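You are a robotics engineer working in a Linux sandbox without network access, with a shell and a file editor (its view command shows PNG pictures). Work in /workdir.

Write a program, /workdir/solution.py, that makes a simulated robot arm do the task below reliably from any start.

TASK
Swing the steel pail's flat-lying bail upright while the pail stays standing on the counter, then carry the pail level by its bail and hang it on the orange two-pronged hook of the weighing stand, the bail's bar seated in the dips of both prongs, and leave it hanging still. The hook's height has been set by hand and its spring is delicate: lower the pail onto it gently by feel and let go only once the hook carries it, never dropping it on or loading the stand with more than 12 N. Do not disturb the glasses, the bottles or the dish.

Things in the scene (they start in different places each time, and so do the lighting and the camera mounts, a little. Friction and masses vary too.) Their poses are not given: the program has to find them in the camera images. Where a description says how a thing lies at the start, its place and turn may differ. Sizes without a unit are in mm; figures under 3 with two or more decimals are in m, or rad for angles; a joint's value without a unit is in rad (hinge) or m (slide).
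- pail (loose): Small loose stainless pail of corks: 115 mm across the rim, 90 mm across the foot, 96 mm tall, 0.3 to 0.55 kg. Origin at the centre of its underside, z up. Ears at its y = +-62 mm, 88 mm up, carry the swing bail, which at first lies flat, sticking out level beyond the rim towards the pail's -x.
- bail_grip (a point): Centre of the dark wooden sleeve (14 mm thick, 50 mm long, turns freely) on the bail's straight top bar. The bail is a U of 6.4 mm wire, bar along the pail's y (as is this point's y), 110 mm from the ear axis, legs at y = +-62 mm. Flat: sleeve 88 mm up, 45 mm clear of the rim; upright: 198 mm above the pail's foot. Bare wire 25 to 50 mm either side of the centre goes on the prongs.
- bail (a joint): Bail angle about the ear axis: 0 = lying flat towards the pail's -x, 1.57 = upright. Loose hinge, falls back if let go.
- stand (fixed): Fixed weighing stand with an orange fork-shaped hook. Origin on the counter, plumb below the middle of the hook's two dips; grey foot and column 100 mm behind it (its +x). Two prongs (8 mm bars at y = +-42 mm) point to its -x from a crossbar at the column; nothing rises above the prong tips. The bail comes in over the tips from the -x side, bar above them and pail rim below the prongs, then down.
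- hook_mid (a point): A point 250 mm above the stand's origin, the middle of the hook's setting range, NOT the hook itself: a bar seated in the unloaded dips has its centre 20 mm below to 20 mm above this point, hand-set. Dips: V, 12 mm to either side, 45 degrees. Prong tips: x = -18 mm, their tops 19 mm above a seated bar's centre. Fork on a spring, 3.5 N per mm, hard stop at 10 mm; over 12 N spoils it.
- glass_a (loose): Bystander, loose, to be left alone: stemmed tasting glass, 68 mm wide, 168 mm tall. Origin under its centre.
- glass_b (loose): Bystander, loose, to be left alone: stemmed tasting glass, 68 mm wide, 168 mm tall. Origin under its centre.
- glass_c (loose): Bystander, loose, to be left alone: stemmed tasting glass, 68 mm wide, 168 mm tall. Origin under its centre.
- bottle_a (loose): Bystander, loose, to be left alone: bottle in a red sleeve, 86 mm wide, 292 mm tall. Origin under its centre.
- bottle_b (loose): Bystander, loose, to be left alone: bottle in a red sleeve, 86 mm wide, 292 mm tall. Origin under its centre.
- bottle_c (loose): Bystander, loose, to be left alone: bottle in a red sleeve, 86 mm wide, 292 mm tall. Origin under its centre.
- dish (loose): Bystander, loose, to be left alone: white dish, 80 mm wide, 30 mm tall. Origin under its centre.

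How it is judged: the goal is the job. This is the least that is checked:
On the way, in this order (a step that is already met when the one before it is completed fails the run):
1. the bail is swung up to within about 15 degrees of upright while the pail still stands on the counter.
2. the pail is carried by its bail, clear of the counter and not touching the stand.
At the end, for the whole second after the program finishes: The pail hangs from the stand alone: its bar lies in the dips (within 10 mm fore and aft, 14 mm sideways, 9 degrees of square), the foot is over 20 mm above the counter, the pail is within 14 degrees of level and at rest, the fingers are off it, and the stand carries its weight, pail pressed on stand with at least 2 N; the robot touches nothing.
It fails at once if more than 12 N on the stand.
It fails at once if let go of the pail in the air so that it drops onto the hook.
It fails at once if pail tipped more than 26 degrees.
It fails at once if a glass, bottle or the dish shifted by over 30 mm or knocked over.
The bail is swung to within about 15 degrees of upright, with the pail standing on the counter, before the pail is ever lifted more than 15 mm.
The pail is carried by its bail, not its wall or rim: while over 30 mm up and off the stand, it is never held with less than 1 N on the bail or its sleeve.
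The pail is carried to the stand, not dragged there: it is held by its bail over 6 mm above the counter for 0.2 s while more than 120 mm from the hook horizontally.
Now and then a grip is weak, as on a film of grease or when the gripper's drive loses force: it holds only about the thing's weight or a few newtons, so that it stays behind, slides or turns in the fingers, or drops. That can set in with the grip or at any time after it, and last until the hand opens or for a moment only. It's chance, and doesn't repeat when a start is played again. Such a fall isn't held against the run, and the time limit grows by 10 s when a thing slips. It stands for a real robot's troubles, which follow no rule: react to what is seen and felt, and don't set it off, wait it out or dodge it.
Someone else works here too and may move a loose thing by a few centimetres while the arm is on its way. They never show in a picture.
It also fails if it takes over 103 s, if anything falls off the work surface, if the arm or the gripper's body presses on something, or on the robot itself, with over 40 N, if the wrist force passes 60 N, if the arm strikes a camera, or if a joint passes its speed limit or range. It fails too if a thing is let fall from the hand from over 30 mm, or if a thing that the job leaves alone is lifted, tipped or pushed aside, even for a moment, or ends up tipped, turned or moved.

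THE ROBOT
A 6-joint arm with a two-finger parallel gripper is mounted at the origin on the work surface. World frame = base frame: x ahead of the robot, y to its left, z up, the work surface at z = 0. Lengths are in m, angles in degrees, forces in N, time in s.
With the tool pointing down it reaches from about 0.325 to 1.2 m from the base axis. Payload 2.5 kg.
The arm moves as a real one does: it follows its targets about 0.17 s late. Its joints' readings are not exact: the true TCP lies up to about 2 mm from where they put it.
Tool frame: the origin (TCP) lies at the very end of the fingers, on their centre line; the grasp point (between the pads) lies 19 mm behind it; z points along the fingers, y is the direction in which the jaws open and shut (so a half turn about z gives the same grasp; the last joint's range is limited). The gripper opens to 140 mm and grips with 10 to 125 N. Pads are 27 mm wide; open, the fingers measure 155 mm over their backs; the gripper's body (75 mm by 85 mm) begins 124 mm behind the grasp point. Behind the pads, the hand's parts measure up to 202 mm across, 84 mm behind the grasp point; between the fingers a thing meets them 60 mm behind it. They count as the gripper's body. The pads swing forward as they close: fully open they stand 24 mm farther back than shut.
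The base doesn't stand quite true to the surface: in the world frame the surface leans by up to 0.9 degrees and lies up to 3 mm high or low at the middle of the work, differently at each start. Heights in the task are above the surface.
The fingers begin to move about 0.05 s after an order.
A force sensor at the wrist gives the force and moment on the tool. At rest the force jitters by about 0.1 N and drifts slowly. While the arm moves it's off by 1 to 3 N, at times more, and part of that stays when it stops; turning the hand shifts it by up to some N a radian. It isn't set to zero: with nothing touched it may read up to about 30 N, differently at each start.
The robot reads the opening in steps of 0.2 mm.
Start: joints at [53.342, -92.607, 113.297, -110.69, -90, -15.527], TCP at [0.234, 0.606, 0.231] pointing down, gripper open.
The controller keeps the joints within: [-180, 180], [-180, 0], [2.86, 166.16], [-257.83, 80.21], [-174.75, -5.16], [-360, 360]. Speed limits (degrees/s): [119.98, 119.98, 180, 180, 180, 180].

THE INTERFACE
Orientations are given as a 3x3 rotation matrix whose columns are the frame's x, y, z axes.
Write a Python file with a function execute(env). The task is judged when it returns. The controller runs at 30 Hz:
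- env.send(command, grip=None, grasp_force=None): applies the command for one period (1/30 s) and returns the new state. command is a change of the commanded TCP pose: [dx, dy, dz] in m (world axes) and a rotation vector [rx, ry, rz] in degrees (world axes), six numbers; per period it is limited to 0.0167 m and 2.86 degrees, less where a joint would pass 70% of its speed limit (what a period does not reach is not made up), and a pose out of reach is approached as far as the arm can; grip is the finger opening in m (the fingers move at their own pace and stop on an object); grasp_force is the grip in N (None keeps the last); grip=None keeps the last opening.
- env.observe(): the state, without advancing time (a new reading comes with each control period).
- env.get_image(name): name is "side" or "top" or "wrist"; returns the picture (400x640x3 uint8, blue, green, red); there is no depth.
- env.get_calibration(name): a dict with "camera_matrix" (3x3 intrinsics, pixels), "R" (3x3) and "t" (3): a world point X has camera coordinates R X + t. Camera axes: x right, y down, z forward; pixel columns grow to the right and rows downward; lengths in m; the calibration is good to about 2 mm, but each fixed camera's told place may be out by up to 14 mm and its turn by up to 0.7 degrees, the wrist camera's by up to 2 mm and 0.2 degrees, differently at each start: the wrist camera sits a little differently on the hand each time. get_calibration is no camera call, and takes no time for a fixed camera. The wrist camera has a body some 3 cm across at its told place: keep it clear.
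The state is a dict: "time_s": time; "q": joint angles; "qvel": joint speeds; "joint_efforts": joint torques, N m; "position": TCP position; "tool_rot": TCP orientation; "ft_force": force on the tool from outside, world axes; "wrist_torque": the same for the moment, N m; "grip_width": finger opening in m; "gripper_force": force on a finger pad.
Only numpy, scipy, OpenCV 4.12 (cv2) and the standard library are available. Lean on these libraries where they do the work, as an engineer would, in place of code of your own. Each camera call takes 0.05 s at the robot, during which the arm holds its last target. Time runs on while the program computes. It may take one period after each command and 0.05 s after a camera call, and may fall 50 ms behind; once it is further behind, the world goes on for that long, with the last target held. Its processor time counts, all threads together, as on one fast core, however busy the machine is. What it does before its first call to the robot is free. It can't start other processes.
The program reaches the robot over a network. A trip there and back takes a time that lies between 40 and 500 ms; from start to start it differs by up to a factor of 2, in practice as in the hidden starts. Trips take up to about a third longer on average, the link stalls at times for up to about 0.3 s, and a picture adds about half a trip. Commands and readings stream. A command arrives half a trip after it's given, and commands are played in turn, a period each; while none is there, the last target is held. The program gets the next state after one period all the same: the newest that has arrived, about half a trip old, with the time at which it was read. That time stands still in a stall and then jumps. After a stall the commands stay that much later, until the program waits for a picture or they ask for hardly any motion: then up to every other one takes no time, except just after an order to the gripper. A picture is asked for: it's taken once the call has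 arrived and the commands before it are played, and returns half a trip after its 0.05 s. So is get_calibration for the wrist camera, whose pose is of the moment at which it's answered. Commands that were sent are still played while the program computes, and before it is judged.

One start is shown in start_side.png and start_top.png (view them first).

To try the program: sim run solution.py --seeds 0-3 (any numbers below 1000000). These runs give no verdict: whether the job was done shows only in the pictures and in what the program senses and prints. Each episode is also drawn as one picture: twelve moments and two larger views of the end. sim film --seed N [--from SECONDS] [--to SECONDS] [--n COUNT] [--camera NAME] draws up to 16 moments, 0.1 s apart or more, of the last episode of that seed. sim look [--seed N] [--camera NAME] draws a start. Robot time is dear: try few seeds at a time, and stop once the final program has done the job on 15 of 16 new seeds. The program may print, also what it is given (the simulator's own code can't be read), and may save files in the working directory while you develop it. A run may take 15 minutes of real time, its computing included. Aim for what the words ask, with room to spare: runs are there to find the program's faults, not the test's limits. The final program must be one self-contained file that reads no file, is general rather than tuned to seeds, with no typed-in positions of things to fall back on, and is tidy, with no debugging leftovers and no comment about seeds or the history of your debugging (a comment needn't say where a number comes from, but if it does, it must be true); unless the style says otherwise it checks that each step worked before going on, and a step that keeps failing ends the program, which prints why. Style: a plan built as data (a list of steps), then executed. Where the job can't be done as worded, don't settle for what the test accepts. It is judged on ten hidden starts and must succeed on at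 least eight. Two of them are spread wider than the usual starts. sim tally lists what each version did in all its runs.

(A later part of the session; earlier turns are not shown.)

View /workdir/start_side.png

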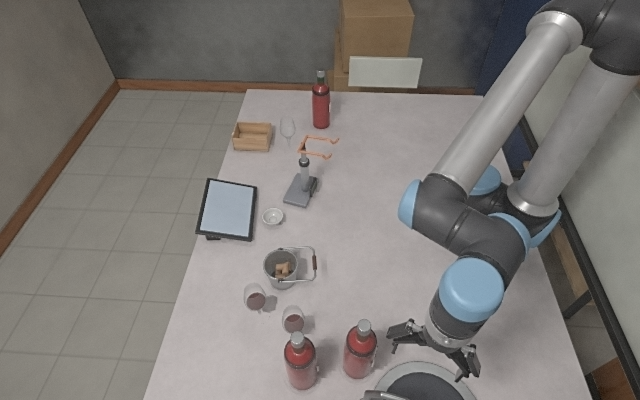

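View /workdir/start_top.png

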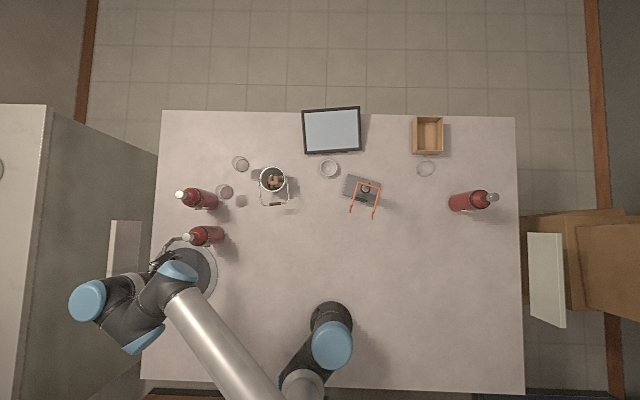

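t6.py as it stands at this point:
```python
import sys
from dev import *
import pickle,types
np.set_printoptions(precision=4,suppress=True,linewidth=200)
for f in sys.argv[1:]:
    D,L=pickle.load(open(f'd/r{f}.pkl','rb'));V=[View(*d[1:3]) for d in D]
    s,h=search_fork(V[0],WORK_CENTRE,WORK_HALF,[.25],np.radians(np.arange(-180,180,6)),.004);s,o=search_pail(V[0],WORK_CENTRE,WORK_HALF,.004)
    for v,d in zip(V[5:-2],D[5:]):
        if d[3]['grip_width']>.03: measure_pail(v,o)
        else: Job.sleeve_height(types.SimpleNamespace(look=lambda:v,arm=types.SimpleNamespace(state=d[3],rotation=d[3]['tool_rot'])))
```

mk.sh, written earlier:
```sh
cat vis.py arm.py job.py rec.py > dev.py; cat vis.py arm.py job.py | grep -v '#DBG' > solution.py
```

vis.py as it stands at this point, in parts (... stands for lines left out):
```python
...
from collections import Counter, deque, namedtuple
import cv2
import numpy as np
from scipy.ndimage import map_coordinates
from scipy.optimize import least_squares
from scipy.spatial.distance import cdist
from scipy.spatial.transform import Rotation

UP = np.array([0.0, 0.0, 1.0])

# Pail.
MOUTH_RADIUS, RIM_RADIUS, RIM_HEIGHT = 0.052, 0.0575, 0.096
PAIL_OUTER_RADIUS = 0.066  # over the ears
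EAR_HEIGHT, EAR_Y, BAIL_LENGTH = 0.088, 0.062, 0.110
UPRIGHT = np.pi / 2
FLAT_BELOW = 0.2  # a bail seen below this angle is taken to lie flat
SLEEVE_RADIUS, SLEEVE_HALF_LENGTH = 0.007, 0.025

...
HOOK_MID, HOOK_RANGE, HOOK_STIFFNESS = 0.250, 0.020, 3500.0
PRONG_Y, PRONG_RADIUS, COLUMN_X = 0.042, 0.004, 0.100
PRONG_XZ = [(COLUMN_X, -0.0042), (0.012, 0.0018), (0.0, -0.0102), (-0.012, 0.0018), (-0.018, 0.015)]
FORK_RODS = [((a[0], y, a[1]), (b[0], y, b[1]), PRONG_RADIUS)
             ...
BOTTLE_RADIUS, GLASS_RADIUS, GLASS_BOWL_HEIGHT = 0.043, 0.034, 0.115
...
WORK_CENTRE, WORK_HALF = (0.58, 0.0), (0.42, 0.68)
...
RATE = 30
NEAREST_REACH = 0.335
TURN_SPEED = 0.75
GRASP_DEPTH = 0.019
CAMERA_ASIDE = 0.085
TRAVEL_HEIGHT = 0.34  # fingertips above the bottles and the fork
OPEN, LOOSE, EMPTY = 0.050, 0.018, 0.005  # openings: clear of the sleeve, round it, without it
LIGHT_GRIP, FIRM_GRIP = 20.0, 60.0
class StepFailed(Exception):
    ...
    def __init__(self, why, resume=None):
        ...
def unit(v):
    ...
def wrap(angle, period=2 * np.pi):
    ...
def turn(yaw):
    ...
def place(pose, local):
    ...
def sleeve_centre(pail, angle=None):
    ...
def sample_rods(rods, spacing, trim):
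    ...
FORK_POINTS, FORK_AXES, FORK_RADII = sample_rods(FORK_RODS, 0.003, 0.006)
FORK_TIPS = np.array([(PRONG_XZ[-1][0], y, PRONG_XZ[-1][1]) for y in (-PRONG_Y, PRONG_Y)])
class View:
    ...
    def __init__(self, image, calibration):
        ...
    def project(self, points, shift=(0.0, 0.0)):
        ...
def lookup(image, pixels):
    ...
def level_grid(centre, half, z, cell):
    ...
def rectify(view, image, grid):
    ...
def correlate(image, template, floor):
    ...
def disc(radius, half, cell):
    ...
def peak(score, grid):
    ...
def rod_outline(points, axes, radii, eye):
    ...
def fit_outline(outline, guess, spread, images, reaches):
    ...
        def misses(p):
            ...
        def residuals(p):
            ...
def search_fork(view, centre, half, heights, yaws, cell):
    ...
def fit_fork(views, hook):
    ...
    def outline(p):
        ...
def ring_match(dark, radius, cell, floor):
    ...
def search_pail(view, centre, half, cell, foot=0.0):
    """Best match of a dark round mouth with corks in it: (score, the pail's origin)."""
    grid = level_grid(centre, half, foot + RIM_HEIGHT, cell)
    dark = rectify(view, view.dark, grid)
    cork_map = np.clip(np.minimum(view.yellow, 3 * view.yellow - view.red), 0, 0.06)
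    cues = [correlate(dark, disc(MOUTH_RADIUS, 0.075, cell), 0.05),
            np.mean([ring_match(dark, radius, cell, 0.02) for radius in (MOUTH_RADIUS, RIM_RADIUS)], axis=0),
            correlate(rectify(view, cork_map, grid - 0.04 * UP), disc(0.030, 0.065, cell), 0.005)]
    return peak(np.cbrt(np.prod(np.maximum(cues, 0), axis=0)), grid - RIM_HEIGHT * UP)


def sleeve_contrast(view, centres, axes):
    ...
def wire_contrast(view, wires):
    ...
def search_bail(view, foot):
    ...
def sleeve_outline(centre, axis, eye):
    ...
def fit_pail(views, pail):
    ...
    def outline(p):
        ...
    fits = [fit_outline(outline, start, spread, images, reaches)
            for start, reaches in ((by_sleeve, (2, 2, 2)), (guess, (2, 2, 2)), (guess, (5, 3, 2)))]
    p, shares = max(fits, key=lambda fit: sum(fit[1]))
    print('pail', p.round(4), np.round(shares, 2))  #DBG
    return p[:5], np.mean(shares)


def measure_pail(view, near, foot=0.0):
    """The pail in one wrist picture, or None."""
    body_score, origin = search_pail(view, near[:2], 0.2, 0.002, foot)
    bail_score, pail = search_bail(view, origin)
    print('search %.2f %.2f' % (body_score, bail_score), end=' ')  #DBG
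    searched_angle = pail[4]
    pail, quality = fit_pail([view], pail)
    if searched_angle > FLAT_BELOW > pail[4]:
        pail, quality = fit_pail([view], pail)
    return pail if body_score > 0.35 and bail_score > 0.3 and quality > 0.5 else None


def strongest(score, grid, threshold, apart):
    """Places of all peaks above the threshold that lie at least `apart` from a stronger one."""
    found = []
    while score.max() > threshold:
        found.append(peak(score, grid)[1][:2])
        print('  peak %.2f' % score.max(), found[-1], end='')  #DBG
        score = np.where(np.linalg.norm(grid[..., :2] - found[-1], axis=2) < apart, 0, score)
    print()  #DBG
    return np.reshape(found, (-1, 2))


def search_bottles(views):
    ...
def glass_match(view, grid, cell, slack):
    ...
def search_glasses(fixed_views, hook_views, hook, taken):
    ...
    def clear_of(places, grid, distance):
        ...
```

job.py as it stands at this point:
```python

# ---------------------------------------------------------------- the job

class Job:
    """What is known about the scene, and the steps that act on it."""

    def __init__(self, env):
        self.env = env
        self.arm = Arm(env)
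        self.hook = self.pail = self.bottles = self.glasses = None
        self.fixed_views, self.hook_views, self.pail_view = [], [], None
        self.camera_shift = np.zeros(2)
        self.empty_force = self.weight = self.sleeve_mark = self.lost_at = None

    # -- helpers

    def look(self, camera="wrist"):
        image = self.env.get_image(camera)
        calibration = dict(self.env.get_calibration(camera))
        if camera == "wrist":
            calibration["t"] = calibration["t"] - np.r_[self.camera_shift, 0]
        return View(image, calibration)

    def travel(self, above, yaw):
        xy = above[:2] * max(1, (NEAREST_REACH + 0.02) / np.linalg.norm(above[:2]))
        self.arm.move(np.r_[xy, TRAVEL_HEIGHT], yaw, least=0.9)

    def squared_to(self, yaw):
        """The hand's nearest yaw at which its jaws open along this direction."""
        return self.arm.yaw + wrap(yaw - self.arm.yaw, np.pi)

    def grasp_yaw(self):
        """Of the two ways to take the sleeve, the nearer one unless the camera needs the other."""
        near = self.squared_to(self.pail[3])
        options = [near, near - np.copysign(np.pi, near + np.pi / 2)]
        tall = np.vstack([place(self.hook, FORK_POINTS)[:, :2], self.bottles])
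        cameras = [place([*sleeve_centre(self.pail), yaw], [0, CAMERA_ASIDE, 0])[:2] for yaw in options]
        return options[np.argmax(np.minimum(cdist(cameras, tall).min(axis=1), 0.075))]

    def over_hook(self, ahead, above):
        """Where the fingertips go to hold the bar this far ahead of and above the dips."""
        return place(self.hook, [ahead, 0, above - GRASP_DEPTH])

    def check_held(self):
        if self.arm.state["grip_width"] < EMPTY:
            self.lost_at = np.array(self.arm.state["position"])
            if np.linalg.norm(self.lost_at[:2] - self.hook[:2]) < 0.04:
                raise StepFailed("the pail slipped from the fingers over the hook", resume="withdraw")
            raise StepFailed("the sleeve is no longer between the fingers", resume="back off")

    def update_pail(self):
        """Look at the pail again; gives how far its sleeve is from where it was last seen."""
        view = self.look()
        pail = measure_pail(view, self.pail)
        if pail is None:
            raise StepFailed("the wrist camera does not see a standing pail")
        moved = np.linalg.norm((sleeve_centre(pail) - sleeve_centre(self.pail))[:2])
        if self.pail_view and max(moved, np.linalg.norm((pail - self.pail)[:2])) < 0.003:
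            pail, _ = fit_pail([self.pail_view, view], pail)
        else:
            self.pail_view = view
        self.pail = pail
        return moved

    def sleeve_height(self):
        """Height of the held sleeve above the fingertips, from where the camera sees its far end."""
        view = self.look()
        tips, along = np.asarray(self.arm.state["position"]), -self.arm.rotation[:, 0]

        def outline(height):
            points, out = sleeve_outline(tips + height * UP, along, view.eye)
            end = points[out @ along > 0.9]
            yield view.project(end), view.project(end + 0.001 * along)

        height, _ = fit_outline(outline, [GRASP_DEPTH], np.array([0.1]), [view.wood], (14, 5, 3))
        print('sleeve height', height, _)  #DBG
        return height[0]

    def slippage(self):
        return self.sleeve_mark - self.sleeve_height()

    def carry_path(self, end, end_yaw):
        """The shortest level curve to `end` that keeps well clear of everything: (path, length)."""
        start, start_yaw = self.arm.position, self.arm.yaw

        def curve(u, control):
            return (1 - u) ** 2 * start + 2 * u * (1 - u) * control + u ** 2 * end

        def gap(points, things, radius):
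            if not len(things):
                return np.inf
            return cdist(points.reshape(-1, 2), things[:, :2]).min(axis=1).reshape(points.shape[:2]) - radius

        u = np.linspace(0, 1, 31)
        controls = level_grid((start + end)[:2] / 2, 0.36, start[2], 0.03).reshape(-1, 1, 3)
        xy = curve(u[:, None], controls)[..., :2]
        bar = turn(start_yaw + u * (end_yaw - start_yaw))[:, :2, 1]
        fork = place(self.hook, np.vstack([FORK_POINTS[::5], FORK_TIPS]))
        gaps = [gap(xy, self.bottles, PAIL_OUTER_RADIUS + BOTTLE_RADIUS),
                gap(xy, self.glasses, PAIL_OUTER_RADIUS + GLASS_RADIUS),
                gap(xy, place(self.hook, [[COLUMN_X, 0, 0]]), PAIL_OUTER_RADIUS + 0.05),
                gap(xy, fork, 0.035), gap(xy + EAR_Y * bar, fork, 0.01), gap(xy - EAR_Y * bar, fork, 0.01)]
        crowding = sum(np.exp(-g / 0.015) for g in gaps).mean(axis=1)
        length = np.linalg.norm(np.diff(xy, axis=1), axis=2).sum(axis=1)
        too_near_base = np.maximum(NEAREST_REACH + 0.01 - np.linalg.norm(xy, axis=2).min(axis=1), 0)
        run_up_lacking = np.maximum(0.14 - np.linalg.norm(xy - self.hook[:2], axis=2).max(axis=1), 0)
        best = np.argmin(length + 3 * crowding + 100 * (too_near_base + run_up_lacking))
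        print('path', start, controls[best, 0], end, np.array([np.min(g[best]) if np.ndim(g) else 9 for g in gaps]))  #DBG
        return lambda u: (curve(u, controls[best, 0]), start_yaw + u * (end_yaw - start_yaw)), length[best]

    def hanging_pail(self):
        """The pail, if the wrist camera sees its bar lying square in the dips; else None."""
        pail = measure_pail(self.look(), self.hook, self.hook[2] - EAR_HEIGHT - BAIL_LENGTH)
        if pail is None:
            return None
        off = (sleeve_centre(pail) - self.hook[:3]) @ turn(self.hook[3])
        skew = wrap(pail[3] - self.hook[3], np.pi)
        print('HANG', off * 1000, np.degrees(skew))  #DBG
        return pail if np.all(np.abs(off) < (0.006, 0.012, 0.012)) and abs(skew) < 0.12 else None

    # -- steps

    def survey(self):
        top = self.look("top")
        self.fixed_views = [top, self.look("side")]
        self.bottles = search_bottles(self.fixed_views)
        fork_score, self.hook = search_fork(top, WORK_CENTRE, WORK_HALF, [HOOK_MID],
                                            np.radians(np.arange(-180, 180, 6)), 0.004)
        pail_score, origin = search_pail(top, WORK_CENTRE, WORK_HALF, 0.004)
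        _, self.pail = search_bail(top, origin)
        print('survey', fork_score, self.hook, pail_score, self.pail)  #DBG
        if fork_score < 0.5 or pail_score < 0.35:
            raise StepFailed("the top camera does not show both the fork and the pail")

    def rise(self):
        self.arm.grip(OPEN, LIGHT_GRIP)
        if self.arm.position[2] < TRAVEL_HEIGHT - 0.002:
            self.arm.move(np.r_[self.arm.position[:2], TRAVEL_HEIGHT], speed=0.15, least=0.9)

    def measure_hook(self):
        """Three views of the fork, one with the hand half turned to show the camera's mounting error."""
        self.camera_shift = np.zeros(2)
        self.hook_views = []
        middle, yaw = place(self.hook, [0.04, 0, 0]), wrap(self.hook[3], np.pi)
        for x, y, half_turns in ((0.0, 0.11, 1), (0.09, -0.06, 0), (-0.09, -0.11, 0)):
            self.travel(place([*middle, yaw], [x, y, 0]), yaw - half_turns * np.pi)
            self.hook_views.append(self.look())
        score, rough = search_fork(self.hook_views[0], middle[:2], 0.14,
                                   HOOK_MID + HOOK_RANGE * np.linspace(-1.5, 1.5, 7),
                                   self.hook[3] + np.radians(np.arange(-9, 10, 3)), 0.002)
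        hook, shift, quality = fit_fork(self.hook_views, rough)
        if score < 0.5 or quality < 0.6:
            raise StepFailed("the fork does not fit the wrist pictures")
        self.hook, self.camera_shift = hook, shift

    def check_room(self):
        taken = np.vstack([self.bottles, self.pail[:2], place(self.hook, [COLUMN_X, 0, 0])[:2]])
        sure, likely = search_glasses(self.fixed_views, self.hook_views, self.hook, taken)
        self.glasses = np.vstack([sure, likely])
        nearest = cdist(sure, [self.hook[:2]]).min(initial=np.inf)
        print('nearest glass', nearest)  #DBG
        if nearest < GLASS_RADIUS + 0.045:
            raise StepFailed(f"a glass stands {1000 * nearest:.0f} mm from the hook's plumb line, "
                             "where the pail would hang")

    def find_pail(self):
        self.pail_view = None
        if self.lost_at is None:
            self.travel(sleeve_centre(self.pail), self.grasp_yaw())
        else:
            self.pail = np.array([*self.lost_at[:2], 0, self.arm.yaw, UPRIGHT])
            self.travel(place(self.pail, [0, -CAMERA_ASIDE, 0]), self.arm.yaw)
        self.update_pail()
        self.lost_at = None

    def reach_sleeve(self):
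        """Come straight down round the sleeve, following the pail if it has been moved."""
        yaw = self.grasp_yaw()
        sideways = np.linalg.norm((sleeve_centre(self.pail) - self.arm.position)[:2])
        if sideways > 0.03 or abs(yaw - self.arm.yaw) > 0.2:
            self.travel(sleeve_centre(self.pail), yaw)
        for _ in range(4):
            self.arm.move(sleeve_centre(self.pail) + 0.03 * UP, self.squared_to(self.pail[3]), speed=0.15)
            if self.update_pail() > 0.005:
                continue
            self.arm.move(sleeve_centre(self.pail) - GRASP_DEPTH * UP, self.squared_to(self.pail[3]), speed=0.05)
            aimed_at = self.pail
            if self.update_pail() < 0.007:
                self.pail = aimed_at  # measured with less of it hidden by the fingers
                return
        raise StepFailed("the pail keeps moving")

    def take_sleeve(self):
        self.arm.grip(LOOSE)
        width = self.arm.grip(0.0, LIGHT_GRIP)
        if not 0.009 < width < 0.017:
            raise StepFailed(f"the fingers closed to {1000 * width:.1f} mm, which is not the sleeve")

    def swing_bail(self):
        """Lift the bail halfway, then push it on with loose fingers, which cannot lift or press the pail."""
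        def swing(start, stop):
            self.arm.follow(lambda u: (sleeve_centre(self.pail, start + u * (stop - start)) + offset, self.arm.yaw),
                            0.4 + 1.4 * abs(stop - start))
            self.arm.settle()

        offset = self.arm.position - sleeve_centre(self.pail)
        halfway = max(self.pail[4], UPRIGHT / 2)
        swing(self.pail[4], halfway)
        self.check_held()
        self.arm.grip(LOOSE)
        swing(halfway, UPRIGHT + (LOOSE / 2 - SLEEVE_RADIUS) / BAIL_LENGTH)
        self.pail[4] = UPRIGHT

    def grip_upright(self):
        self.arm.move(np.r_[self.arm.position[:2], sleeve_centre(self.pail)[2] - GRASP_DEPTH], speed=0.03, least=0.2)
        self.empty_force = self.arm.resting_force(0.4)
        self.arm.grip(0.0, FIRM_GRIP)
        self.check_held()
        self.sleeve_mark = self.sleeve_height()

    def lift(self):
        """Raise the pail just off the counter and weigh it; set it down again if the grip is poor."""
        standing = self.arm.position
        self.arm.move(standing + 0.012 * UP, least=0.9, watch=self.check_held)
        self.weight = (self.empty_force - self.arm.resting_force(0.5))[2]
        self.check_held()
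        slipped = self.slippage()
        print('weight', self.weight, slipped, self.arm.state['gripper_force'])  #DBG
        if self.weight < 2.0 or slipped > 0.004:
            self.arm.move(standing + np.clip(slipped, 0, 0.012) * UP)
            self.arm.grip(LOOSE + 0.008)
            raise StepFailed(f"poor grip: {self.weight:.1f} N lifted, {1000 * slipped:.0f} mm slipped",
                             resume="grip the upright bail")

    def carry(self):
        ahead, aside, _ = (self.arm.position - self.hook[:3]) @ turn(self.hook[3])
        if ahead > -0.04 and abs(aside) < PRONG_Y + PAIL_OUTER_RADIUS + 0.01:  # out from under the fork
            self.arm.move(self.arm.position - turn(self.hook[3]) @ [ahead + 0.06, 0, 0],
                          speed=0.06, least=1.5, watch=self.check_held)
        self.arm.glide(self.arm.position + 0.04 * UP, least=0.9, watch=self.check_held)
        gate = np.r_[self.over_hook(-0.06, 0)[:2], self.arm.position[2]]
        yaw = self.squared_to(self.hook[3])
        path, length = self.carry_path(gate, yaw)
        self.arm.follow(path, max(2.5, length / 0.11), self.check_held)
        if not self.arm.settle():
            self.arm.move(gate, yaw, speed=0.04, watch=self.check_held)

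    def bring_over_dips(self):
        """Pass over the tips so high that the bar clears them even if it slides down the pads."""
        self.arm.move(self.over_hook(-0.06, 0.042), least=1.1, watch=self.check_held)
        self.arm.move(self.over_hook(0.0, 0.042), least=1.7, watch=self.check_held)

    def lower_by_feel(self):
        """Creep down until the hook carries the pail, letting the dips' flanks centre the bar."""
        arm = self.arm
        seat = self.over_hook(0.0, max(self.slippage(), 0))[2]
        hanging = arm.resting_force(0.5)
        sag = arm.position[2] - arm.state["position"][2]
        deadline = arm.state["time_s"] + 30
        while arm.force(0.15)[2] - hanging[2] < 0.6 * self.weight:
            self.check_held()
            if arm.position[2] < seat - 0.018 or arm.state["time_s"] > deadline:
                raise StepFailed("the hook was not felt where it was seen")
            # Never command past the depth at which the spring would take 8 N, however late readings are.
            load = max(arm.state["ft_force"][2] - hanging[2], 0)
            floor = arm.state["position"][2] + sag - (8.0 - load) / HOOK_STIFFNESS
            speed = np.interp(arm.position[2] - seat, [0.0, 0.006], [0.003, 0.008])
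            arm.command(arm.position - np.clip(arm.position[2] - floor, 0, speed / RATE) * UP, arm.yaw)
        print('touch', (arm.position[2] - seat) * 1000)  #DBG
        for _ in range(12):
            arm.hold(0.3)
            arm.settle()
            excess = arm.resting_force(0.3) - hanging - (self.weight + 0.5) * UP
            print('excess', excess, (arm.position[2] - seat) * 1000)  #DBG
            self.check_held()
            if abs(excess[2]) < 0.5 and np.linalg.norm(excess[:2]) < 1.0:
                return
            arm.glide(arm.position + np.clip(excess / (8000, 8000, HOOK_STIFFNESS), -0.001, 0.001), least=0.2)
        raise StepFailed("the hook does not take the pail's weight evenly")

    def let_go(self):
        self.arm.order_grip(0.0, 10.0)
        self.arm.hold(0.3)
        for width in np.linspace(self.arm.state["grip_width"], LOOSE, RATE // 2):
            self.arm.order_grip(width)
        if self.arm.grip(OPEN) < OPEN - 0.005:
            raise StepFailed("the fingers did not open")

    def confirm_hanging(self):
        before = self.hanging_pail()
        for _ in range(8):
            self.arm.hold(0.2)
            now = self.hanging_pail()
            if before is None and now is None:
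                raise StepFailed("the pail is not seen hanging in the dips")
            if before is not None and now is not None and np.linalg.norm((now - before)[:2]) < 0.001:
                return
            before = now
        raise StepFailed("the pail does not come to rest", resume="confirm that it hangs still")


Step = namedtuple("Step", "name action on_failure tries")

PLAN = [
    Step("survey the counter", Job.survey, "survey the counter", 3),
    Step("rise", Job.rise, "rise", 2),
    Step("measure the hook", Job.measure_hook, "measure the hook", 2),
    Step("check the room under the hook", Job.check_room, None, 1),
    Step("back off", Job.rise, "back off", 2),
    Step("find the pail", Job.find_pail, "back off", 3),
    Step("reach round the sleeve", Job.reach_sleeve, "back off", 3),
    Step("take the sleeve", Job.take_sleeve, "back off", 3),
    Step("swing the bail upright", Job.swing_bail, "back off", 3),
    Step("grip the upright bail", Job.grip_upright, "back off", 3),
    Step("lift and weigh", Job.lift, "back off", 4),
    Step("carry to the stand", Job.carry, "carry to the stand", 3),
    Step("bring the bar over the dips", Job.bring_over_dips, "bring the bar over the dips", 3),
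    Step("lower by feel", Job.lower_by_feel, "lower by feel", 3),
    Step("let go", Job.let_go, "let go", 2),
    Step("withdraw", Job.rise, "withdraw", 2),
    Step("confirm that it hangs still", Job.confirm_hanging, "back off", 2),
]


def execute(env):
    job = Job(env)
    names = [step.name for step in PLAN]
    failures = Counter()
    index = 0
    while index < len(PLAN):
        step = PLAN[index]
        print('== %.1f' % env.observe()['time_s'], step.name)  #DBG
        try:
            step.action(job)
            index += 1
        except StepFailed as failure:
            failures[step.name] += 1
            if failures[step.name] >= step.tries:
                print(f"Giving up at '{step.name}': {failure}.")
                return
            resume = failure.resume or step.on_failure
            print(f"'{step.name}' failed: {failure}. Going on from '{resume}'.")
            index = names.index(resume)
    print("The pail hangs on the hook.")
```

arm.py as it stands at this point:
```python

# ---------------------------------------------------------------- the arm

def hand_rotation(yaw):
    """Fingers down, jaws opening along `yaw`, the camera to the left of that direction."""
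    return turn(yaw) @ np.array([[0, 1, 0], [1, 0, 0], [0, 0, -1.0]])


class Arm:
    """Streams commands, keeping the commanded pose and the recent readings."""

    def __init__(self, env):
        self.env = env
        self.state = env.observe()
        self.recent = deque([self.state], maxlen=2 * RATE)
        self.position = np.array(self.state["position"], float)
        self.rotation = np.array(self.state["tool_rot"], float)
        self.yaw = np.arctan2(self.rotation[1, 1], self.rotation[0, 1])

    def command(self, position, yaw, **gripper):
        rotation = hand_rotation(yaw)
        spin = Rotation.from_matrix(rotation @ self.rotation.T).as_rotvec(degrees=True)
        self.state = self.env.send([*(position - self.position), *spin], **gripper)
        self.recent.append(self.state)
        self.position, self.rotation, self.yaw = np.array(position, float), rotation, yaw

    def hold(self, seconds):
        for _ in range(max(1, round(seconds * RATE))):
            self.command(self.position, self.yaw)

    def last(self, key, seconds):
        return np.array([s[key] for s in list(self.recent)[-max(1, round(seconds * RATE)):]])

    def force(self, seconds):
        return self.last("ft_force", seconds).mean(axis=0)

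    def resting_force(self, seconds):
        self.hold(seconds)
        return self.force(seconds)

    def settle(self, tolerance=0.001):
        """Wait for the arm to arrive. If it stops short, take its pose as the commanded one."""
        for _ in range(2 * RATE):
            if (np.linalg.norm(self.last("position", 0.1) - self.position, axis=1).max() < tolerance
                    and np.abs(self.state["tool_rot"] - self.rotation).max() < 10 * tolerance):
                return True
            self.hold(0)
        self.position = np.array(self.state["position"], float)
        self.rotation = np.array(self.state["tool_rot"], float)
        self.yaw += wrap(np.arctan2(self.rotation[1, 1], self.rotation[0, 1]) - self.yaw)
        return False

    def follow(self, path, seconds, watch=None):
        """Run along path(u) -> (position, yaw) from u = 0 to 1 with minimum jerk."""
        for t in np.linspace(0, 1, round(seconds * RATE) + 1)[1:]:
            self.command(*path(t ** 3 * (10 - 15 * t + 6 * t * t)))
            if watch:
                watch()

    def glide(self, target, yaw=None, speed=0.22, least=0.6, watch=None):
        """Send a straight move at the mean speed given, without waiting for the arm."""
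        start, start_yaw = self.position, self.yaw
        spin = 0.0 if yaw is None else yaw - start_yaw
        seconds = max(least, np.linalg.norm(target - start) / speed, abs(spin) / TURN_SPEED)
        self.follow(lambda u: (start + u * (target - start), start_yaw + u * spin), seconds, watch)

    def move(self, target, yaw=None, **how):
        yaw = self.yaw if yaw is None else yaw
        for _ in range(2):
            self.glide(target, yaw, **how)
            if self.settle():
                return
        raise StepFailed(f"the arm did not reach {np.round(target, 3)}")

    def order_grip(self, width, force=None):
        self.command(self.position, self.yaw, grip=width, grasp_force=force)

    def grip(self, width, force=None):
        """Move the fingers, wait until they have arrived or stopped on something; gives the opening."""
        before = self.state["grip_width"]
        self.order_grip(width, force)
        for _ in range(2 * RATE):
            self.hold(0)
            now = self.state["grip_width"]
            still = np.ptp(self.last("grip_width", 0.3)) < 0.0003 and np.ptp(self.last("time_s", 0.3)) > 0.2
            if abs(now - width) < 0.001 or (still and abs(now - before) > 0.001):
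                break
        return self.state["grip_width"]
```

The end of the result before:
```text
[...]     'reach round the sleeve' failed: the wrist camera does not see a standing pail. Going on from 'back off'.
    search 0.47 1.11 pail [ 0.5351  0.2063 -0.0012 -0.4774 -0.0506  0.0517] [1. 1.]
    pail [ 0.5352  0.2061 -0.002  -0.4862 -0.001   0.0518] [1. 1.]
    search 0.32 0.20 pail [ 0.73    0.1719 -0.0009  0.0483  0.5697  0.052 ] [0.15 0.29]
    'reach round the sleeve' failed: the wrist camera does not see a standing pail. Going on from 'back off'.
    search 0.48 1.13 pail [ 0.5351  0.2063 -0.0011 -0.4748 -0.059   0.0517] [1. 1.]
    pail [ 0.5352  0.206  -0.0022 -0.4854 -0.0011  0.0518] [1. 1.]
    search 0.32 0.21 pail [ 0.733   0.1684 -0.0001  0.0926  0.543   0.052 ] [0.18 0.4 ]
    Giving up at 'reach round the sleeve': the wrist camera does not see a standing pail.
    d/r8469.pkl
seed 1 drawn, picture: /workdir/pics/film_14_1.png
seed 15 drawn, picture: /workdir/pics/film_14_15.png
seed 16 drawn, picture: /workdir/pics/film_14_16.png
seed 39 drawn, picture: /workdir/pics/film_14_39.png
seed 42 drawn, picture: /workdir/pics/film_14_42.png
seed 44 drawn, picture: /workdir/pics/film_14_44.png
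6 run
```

```bash
cd /workdir; cat > t7.py <<'E'
from vis import *
import pickle
I=[]
for f,o in ((89178,[.611,-.2256]),(98555,[.65,.177]),(8469,[.535,.206]),(16056,[.668,-.112])):
    D,L=pickle.load(open(f'd/r{f}.pkl','rb'));r=[]
    for d in D[5:7]:
        v=View(*d[1:3]);g=level_grid(o,.12,.094,.002);dark=rectify(v,v.dark,g);cell=.002
        cork=np.clip(np.minimum(v.yellow, 3 * v.yellow - v.red), 0, 0.06)
        print(f,[round(float(c[60,60]),2) for c in (correlate(dark, disc(MOUTH_RADIUS, 0.075, cell), 0.05),ring_match(dark,.052,cell,.02),ring_match(dark,.0575,cell,.02),correlate(rectify(v, cork, g - 0.04 * UP), disc(0.030, 0.065, cell), 0.005),correlate(rectify(v, cork, g - 0.06 * UP), disc(0.030, 0.065, cell), 0.005))])
        r.append(d[1][60:300,260:580])
    r.append(cv2.cvtColor(np.uint8(cork*4000),8)[60:300,260:580]);I.append(np.vstack(r))
cv2.imwrite('m.png',cv2.resize(np.hstack(I),None,fx=1.5,fy=1.5))
E
python3 t7.py
```

View /workdir/m.png

```text
89178 [0.71, 0.84, -0.76, 0.75, 0.8]
89178 [0.4, 0.6, -0.59, 0.56, 0.74]
98555 [0.77, 0.83, -0.05, 0.75, 0.83]
98555 [0.41, 0.59, -0.41, 0.71, 0.73]
8469 [0.69, 0.63, -0.41, 0.71, 0.81]
8469 [0.41, 0.59, -0.57, 0.59, 0.74]
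16056 [0.47, 0.04, 0.08, 0.35, 0.49]
16056 [0.46, 0.39, 0.17, 0.75, 0.76]
```

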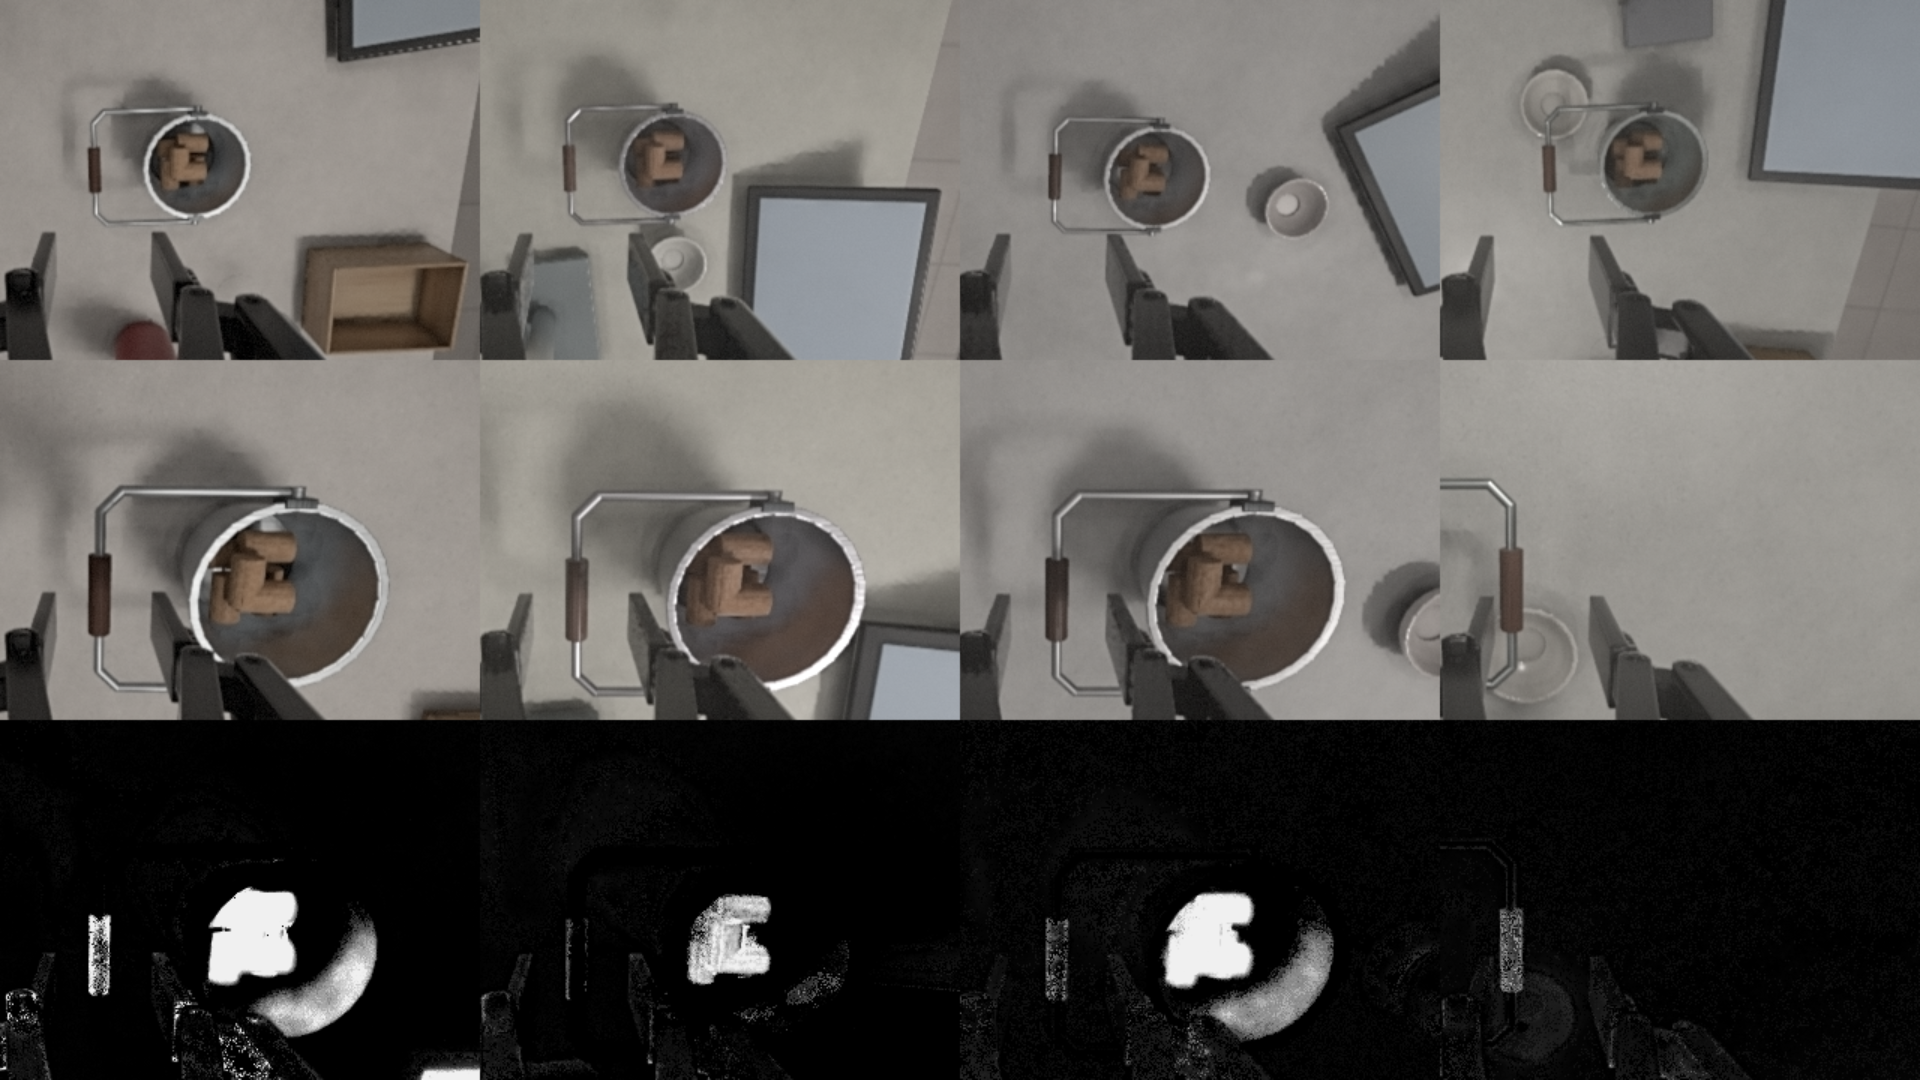

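```bash
cd /workdir; python3 - <<'E'
s=open('vis.py').read()
s=s.replace("            np.mean([ring_match(dark, radius, cell, 0.02) for radius in (MOUTH_RADIUS, RIM_RADIUS)], axis=0),\n","            ring_match(dark, MOUTH_RADIUS, cell, 0.02),\n")
s=s.replace("MOUTH_RADIUS, RIM_RADIUS, RIM_HEIGHT = 0.052, 0.0575, 0.096","MOUTH_RADIUS, RIM_HEIGHT = 0.052, 0.096").replace("grid - 0.04 * UP","grid - 0.06 * UP").replace("3 * view.yellow - view.red","4 * view.yellow - view.red")
a=s.index("def measure_pail");b=s.index("def strongest")
s=s[:a]+'''def measure_pail(view, near, foot_heights):
    """The pail in one wrist picture, with its foot at about one of these heights; None if not seen."""
    body_score, origin = max((search_pail(view, near[:2], 0.2, 0.002, foot) for foot in foot_heights),
                             key=lambda match: match[0])
    bail_score, rough = search_bail(view, origin)
    print('search %.2f %.2f' % (body_score, bail_score), end=' ')  #DBG
    pail, quality = fit_pail([view], rough)
    if rough[4] > FLAT_BELOW > pail[4]:
        pail, quality = fit_pail([view], pail)
    return pail if body_score > 0.3 and bail_score > 0.3 and quality > 0.5 else None


def picture_shift(first, second, pail):
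    """How far the pail's mouth has moved between two pictures taken from the same place."""
    grid = level_grid(pail[:2], PAIL_OUTER_RADIUS, pail[2] + RIM_HEIGHT, 0.001)
    patches = [np.uint8(np.clip(rectify(first, view.dark, grid), 0, 1) * 255) for view in (first, second)]
    flow = cv2.calcOpticalFlowFarneback(*patches, None, 0.5, 3, 25, 3, 7, 1.5, 0)
    return 0.001 * np.median(np.linalg.norm(flow, axis=2))


'''+s[b:]
open('vis.py','w').write(s)
s=open('job.py').read()
s=s.replace("measure_pail(view, self.pail)","measure_pail(view, self.pail, [self.hanging_foot() if self.on_fork() else 0.0])").replace("does not see a standing pail","does not see an upright pail")
a=s.index("    def hanging_pail");b=s.index("    # -- steps")
s=s[:a]+'''    def hanging_foot(self):
        return self.hook[2] - EAR_HEIGHT - BAIL_LENGTH

    def on_fork(self):
        """Whether the pail hung from the fork, rather than stood on the counter, when last seen."""
        return self.pail[2] > self.hanging_foot() / 2

    def seated(self):
        off = (sleeve_centre(self.pail) - self.hook[:3]) @ turn(self.hook[3])
        skew = wrap(self.pail[3] - self.hook[3], np.pi)
        print('HANG', off * 1000, np.degrees(skew))  #DBG
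        return np.all(np.abs(off) < (0.006, 0.012, 0.012)) and abs(skew) < 0.12

'''+s[b:]
a=s.index("    def confirm_hanging");b=s.index("def execute")
s=s[:a]+'''    def confirm_seated(self):
        self.travel(self.hook, self.squared_to(self.hook[3]))
        for aside in (0.03, 0.06, None):
            pail = measure_pail(self.look(), self.hook, [self.hanging_foot(), 0.0])
            if pail is not None:
                self.pail, self.lost_at = pail, None
                if self.seated():
                    return
            if aside:
                self.travel(place([*self.hook[:3], self.arm.yaw], [0, -aside, 0]), self.arm.yaw)
        if pail is None:
            self.lost_at = self.hook[:3]
        raise StepFailed("the bar is not seen lying in the dips")

    def confirm_still(self):
        views = []
        for _ in range(3):
            self.arm.hold(0.2)
            views.append(self.look())
        sway = max(picture_shift(a, b, self.pail) for a, b in zip(views, views[1:]))
        print('sway', sway * 1000)  #DBG
        if sway > 0.0005:
            raise StepFailed(f"the pail still sways by {1000 * sway:.1f} mm")


# A step that fails sends the plan back to `resume` (itself, if None) until its tries are used up.
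Step = namedtuple("Step", "name action tries resume skip_if", defaults=(None, None))

PLAN = [
    Step("survey the counter", Job.survey, 3),
    Step("rise", Job.rise, 2),
    Step("measure the hook", Job.measure_hook, 2),
    Step("check the room under the hook", Job.check_room, 2, "measure the hook"),
    Step("back off", Job.rise, 2),
    Step("find the pail", Job.find_pail, 3),
    Step("reach round the sleeve", Job.reach_sleeve, 3, "back off"),
    Step("take the sleeve", Job.take_sleeve, 3, "back off", skip_if=Job.on_fork),
    Step("swing the bail upright", Job.swing_bail, 3, "back off", skip_if=Job.on_fork),
    Step("grip the upright bail", Job.grip_upright, 3, "back off"),
    Step("lift and weigh", Job.lift, 4, "back off"),
    Step("carry to the stand", Job.carry, 3, skip_if=Job.on_fork),
    Step("bring the bar over the dips", Job.bring_over_dips, 3),
    Step("lower by feel", Job.lower_by_feel, 3, "bring the bar over the dips"),
    Step("let go", Job.let_go, 2),
    Step("withdraw", Job.rise, 2),
    Step("confirm that the bar is seated", Job.confirm_seated, 2, "back off"),
    Step("confirm that the pail is still", Job.confirm_still, 5),
]


'''+s[b:]
s=s.replace("""            step.action(job)
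""","""            if not (step.skip_if and step.skip_if(job)):
                step.action(job)
""").replace("failure.resume or step.on_failure","failure.resume or step.resume or step.name")
s=s.replace('''        self.arm.move(self.over_hook(-0.06, 0.042), least=1.1, watch=self.check_held)
        self.arm.move(self.over_hook(0.0, 0.042), least=1.7, watch=self.check_held)
''','''        target = self.over_hook(0.0, 0.042)
        self.arm.move(np.r_[self.arm.position[:2], target[2]], least=1.1, watch=self.check_held)
        self.arm.move(target, self.squared_to(self.hook[3]), least=1.7, watch=self.check_held)
''')
s=s.replace("self.arm.glide(self.arm.position + 0.04 * UP, least=0.9, watch=self.check_held)","height = sleeve_centre(self.pail)[2] - GRASP_DEPTH + 0.052  # the foot passes over the dish\n        self.arm.glide(np.r_[self.arm.position[:2], height], least=0.9, watch=self.check_held)")
s=s.replace('''        if self.arm.position[2] < TRAVEL_HEIGHT - 0.002:
            self.arm.move(''','''        self.arm.move(''')
s=s.replace('''        self.empty_force = self.arm.resting_force(0.4)
''','''        self.arm.grip(LOOSE)
        self.empty_force = self.arm.resting_force(0.4)
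''')
s=s.replace('''        self.pail[4] = UPRIGHT
''','''        self.pail[4] = UPRIGHT
        _, origin = search_pail(self.look(), self.pail[:2], 0.12, 0.002, self.pail[2])
        lean = np.linalg.norm((origin - self.arm.position)[:2]) / BAIL_LENGTH
        print('lean', np.degrees(lean))  #DBG
        if lean > np.radians(10):
            self.lost_at = origin
            raise StepFailed(f"the bail still leans by {np.degrees(lean):.0f} degrees")
''')
open('job.py','w').write(s)
s=open('arm.py').read()
s=s.replace('''        for _ in range(2):
            self.glide(target, yaw, **how)
''','''        for _ in range(2):
            if np.linalg.norm(target - self.position) > 0.0005 or abs(yaw - self.yaw) > 0.002:
                self.glide(target, yaw, **how)
''')
open('arm.py','w').write(s)
E
sh mk.sh; python3 t6.py 13781 43175 89178 98555 8469 | grep pail; sim run dev.py --seeds 39,42,15,5,6,7 > o.txt;  grep -Ev '^    ==|peak 0|^ *$' o.txt
```

```text
seed 39: ran (56.54 s, 1.93 s of it while the program computed)
  peaks (forces smoothed over 0.04 s; joint_speed as a share of its limit): {'wrist_N': 5.24, 'joint_speed': 0.48}
  printed:
    survey 0.8455758094787598 [ 0.6122  0.2922  0.25   -0.1047] 0.706231096867797 [ 0.612  -0.232   0.     -0.0524  0.    ]
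    fork [ 0.611   0.2911  0.263  -0.1603  0.0057  0.0198 -0.0001  0.0005 -0.0003] [1. 1. 1.]
    nearest glass inf
    search 0.77 1.32 pail [ 0.611  -0.2259 -0.0036 -0.0102 -0.0013  0.0518] [1. 1.]
    search 0.57 1.13 pail [ 0.61   -0.2254 -0.0035 -0.0225 -0.0035  0.0521] [0.88 0.88]
    pail [ 0.6103 -0.2255 -0.0038 -0.0225 -0.0032  0.0521] [1.   1.   0.88 0.88]
    search 0.54 1.21 pail [ 0.6096 -0.2252 -0.0031 -0.0233 -0.0037  0.0521] [0.85 0.77]
    pail [ 0.6099 -0.2253 -0.0033 -0.0225 -0.0032  0.052 ] [0.95 1.   0.85 0.77]
    lean 0.02340008735153172
    sleeve height [0.0212] [np.float64(0.8333333333333334)]
    sleeve height [0.0212] [np.float64(1.0)]
    weight 4.7619069984292395 2.3786251891685928e-05 58.36583487689495
    path [ 0.6123 -0.2256  0.2272] [ 0.222  -0.3224  0.2272] [0.5518 0.3007 0.2272] [0.1577 0.0004 0.044  0.0214 0.0365 0.0365]
    sleeve height [0.0212] [np.float64(0.8333333333333334)]
    touch -5.457456359892726
    excess [-2.5065 -0.2521  0.0428] -5.457456359892726
    excess [-0.7749  0.2855 -0.2935] -5.445235501805756
    search 0.64 0.82 pail [ 0.6118  0.2916  0.0621 -0.1715  1.5624  0.0518] [0.82 0.88]
    HANG [-0.2289  0.5759 -2.8351] -0.642254188189927
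    sway 0.03451514
    The pail hangs on the hook.
    d/r89178.pkl
seed 42: ran (56.38 s, 1.94 s of it while the program computed)
  peaks (forces smoothed over 0.04 s; joint_speed as a share of its limit): {'wrist_N': 4.39, 'joint_speed': 0.47}
  printed:
    survey 0.8534315824508667 [ 0.4202 -0.0722  0.25    0.1047] 0.7870546243103911 [0.656  0.168  0.     0.0524 0.    ]
    fork [ 0.418  -0.0706  0.2505  0.1752  0.0007  0.0129  0.0015 -0.0002 -0.0003] [1.   1.   0.98]
    nearest glass inf
    search 0.81 1.26 pail [ 0.6503  0.1771  0.0012  0.0871 -0.001   0.0519] [1. 1.]
    search 0.61 1.20 pail [ 0.6493  0.1759  0.0014  0.0866 -0.0024  0.0519] [0.95 0.85]
    pail [ 0.6495  0.1762  0.0015  0.0848 -0.0012  0.0518] [1.   1.   0.92 0.85]
    search 0.56 1.18 pail [ 0.6489  0.1759  0.0018  0.0868 -0.0026  0.0518] [0.95 0.77]
    pail [ 0.6491  0.1761  0.0019  0.0861 -0.0008  0.0517] [1.   1.   0.9  0.77]
    lean 0.08826788825748248
    sleeve height [0.021] [np.float64(1.0)]
    sleeve height [0.0206] [np.float64(0.8333333333333334)]
    weight 4.003830532663036 0.0003800632168209986 58.38951118290424
    path [0.6515 0.1764 0.2325] [0.2952 0.3477 0.2325] [ 0.3589 -0.081   0.2325] [0.2086 0.0916 0.044  0.0061 0.0365 0.0241]
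    sleeve height [0.0208] [np.float64(1.0)]
    touch -3.9686430967475204
    excess [-2.8831  0.305   0.4159] -3.9686430967475204
    excess [-2.0367 -0.8632 -0.4189] -3.8498206657569534
    excess [-0.9165 -0.0195 -0.542 ] -3.969495311809318
    excess [-0.2998  0.1403 -0.2892] -4.124351257723924
    search 0.61 0.70 pail [ 0.4193 -0.0702  0.0497 -2.9642  1.5761  0.0518] [0.7  0.83]
    HANG [ 0.7405  0.1119 -2.7269] 0.13000861727451912
    sway 0.043982994
    The pail hangs on the hook.
    d/r98555.pkl
seed 15: ran (65.34 s, 2.34 s of it while the program computed)
  peaks (forces smoothed over 0.04 s; joint_speed as a share of its limit): {'wrist_N': 5.29, 'joint_speed': 0.46}
  printed:
    survey 0.826545238494873 [ 0.5122 -0.3358  0.25   -0.1047] 0.7674072517218312 [ 0.536   0.212   0.     -0.4712  0.    ]
    fork [ 0.5098 -0.3365  0.2636 -0.0907  0.0011  0.0126  0.0028 -0.0004 -0.0003] [1. 1. 1.]
    nearest glass inf
    search 0.76 1.30 pail [ 0.5352  0.2063 -0.0018 -0.4864 -0.0011  0.0518] [1. 1.]
    search 0.60 1.18 pail [ 0.5352  0.206  -0.0019 -0.4837 -0.0022  0.0518] [0.95 0.88]
    pail [ 0.5352  0.2062 -0.0016 -0.4851 -0.0017  0.0517] [1.   1.   0.95 0.88]
    search 0.56 1.15 pail [ 0.5353  0.2061 -0.0019 -0.4817 -0.0012  0.0517] [0.92 0.79]
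    pail [ 0.5353  0.2062 -0.0018 -0.4828 -0.0011  0.0517] [1.   1.   0.92 0.79]
    lean 1.0416840504181666
    sleeve height [0.0201] [np.float64(1.0)]
    sleeve height [0.0202] [np.float64(1.0)]
    weight 4.806623411516878 -0.0001324342887388287 58.42414006590843
    path [0.537  0.2052 0.2294] [ 0.2535 -0.1829  0.2294] [ 0.4501 -0.3311  0.2294] [0.1056 0.0338 0.044  0.0244 0.0365 0.0365]
    sleeve height [0.0201] [np.float64(0.8333333333333334)]
    touch -3.8388731040611965
    excess [-2.9707  1.1832  0.2817] -3.8388731040611965
    excess [-1.4482 -0.2902 -0.4881] -3.758383453899561
    excess [-0.4103  0.0772 -0.3608] -3.89784442865021
    search 0.62 0.66 pail [ 0.511  -0.3361  0.0631  0.1725  1.513   0.0518] [0.55 0.9 ]
    HANG [-5.0184 -1.1546 -2.6787] 15.076020655106802
    search 0.62 0.68 pail [ 0.5107 -0.3364  0.0643 -0.007   1.4817  0.0517] [0.62 0.9 ]
    HANG [-8.887  -0.5602 -1.7725] 4.791806209458264
    search 0.61 0.72 pail [ 0.5104 -0.337   0.0628 -0.102   1.5629  0.0519] [0.95 0.79]
    HANG [-0.2546 -0.4318 -2.8558] -0.6508941257190911
    sway 0.03903145
    The pail hangs on the hook.
    d/r8469.pkl
seed 5: ran (55.27 s, 1.94 s of it while the program computed)
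  peaks (forces smoothed over 0.04 s; joint_speed as a share of its limit): {'wrist_N': 5.15, 'joint_speed': 0.5}
  printed:
    survey 0.869600772857666 [ 0.574   0.2884  0.25   -0.3142] 0.7908141725064194 [ 0.456  -0.28    0.     -0.2618  0.    ]
    fork [ 0.5714  0.283   0.2725 -0.2735  0.0101  0.0193  0.      0.0015 -0.0004] [1.   0.99 1.  ]
    nearest glass inf
    search 0.78 1.36 pail [ 0.4615 -0.2876 -0.0085 -0.28   -0.0015  0.0519] [1. 1.]
    search 0.62 1.19 pail [ 0.4606 -0.2871 -0.0083 -0.2761 -0.0038  0.0519] [0.92 0.81]
    pail [ 0.4609 -0.2872 -0.0086 -0.2756 -0.0022  0.0519] [1.   1.   0.95 0.77]
    search 0.58 1.16 pail [ 0.4604 -0.2868 -0.008  -0.2707 -0.0044  0.0518] [0.92 0.73]
    pail [ 0.4606 -0.2869 -0.0081 -0.2713 -0.0022  0.0517] [1.   1.   0.92 0.75]
    lean 1.6615813836357824
    sleeve height [0.0203] [np.float64(1.0)]
    sleeve height [0.0201] [np.float64(1.0)]
    weight 4.724447671608559 0.00018128012162381413 58.376357182860374
    path [ 0.4628 -0.2878  0.2224] [0.2782 0.1557 0.2224] [0.5137 0.2992 0.2224] [0.1431 0.0903 0.044  0.0244 0.0365 0.0365]
    sleeve height [0.02] [np.float64(1.0)]
    touch -5.532708282210475
    excess [ 0.4055 -0.7486 -0.5254] -5.532708282210475
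    excess [ 0.0315 -0.2249 -0.1711] -5.682815268055058
    search 0.61 0.75 pail [ 0.5659  0.285   0.0721 -0.2817  1.6292  0.0521] [0.95 0.69]
    HANG [ 0.5491  0.3951 -2.6031] -0.4700081653874718
    sway 0.04897844
    The pail hangs on the hook.
    d/r65209.pkl
seed 6: ran (53.13 s, 1.9 s of it while the program computed)
  peaks (forces smoothed over 0.04 s; joint_speed as a share of its limit): {'wrist_N': 3.7, 'joint_speed': 0.47}
  printed:
    survey 0.8407699465751648 [ 0.5682 -0.1158  0.25   -0.1047] 0.7700826198725378 [ 0.5     0.08    0.     -0.5236  0.    ]
    fork [ 0.573  -0.1153  0.2383 -0.0984  0.0127  0.0114  0.0003 -0.0005 -0.0003] [1. 1. 1.]
    nearest glass inf
    search 0.80 1.29 pail [ 0.5047  0.0837 -0.0001 -0.5135 -0.0006  0.052 ] [1.   0.98]
    search 0.55 1.13 pail [ 0.5046  0.0832  0.0002 -0.5039 -0.0026  0.052 ] [0.95 0.83]
    pail [ 0.5046  0.0836  0.0009 -0.5046 -0.0013  0.0519] [1.   0.98 0.95 0.83]
    search 0.52 1.12 pail [ 0.5043  0.0827  0.0005 -0.5053 -0.0022  0.0519] [0.95 0.75]
    pail [ 0.5047  0.0837  0.0016 -0.5028 -0.0002  0.0517] [1.   0.98 0.92 0.71]
    lean 1.0416840504181586
    sleeve height [0.0192] [np.float64(0.8333333333333334)]
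    sleeve height [0.0191] [np.float64(0.8333333333333334)]
    weight 3.3512361145085667 4.399187178810368e-05 58.39925788342953
    path [0.5064 0.0826 0.2319] [ 0.3598 -0.0134  0.2319] [ 0.5133 -0.1094  0.2319] [0.345  0.048  0.044  0.0244 0.0365 0.0365]
    sleeve height [0.019] [np.float64(1.0)]
    touch -5.563510124142884
    excess [-0.9859  0.9238  1.2819] -5.563510124142884
    excess [-0.0145 -0.0122  0.3091] -5.197257432261015
    search 0.65 0.86 pail [ 0.5728 -0.114   0.0378  3.0234  1.554   0.0519] [0.9  0.88]
    HANG [ 1.5659  1.2334 -2.5085] -1.1330422996938958
    sway 0.049749497
    The pail hangs on the hook.
    d/r58701.pkl
seed 7: ran (56.04 s, 1.83 s of it while the program computed)
  peaks (forces smoothed over 0.04 s; joint_speed as a share of its limit): {'wrist_N': 4.69, 'joint_speed': 0.46}
  printed:
    survey 0.8749343752861023 [ 0.5402 -0.2598  0.25   -0.1047] 0.7557701713697474 [0.572 0.16  0.    0.    0.   ]
    fork [ 0.5388 -0.2563  0.2644 -0.1356  0.0066  0.0176  0.0014 -0.0006 -0.0003] [1. 1. 1.]
    nearest glass inf
    search 0.79 1.18 pail [ 0.5711  0.1619  0.001  -0.0096 -0.0012  0.0519] [1. 1.]
    search 0.64 1.08 pail [ 0.5699  0.1616  0.0014 -0.0099 -0.0025  0.052 ] [0.85 0.9 ]
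    pail [ 0.5702  0.1617  0.0014 -0.0095 -0.0024  0.0519] [1.   1.   0.85 0.9 ]
    search 0.56 1.05 pail [ 0.5697  0.1616  0.0014 -0.0095 -0.0028  0.0519] [0.85 0.77]
    pail [ 0.57    0.1618  0.0015 -0.0076 -0.0026  0.0518] [1.   1.   0.85 0.77]
    lean 1.051594269027933
    sleeve height [0.0211] [np.float64(1.0)]
    sleeve height [0.021] [np.float64(1.0)]
    weight 4.275091660149666 0.00013270738071417473 58.382283076643944
    path [0.5722 0.1617 0.2324] [ 0.3158 -0.0733  0.2324] [ 0.4794 -0.2482  0.2324] [0.1973 0.1223 0.044  0.0244 0.0365 0.0365]
    sleeve height [0.021] [np.float64(1.0)]
    touch -4.165862051946107
    excess [-2.5195  0.9501  0.0631] -4.165862051946107
    excess [-2.1038 -0.2103 -0.6393] -4.147829851288865
    excess [-0.9396  0.2883 -0.5293] -4.330500118792823
    excess [-0.3653  0.1191 -0.3337] -4.481716197178908
    search 0.63 0.80 pail [ 0.5402 -0.2564  0.0643 -0.1477  1.5595  0.0518] [0.88 0.81]
    HANG [ 0.1621  0.0888 -2.1089] -0.6932424317100226
    sway 0.043956872
    The pail hangs on the hook.
    d/r60674.pkl
seed 5 drawn, picture: /workdir/pics/film_20_5.png
seed 6 drawn, picture: /workdir/pics/film_20_6.png
seed 7 drawn, picture: /workdir/pics/film_20_7.png
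seed 15 drawn, picture: /workdir/pics/film_20_15.png
seed 39 drawn, picture: /workdir/pics/film_20_39.png
seed 42 drawn, picture: /workdir/pics/film_20_42.png
6 run
Traceback (most recent call last):
  File "/workdir/t6.py", line 9, in <module>
    if d[3]['grip_width']>.03: measure_pail(v,o)
                               ~~~~~~~~~~~~^^^^^
TypeError: measure_pail() missing 1 required positional argument: 'foot_heights'
```

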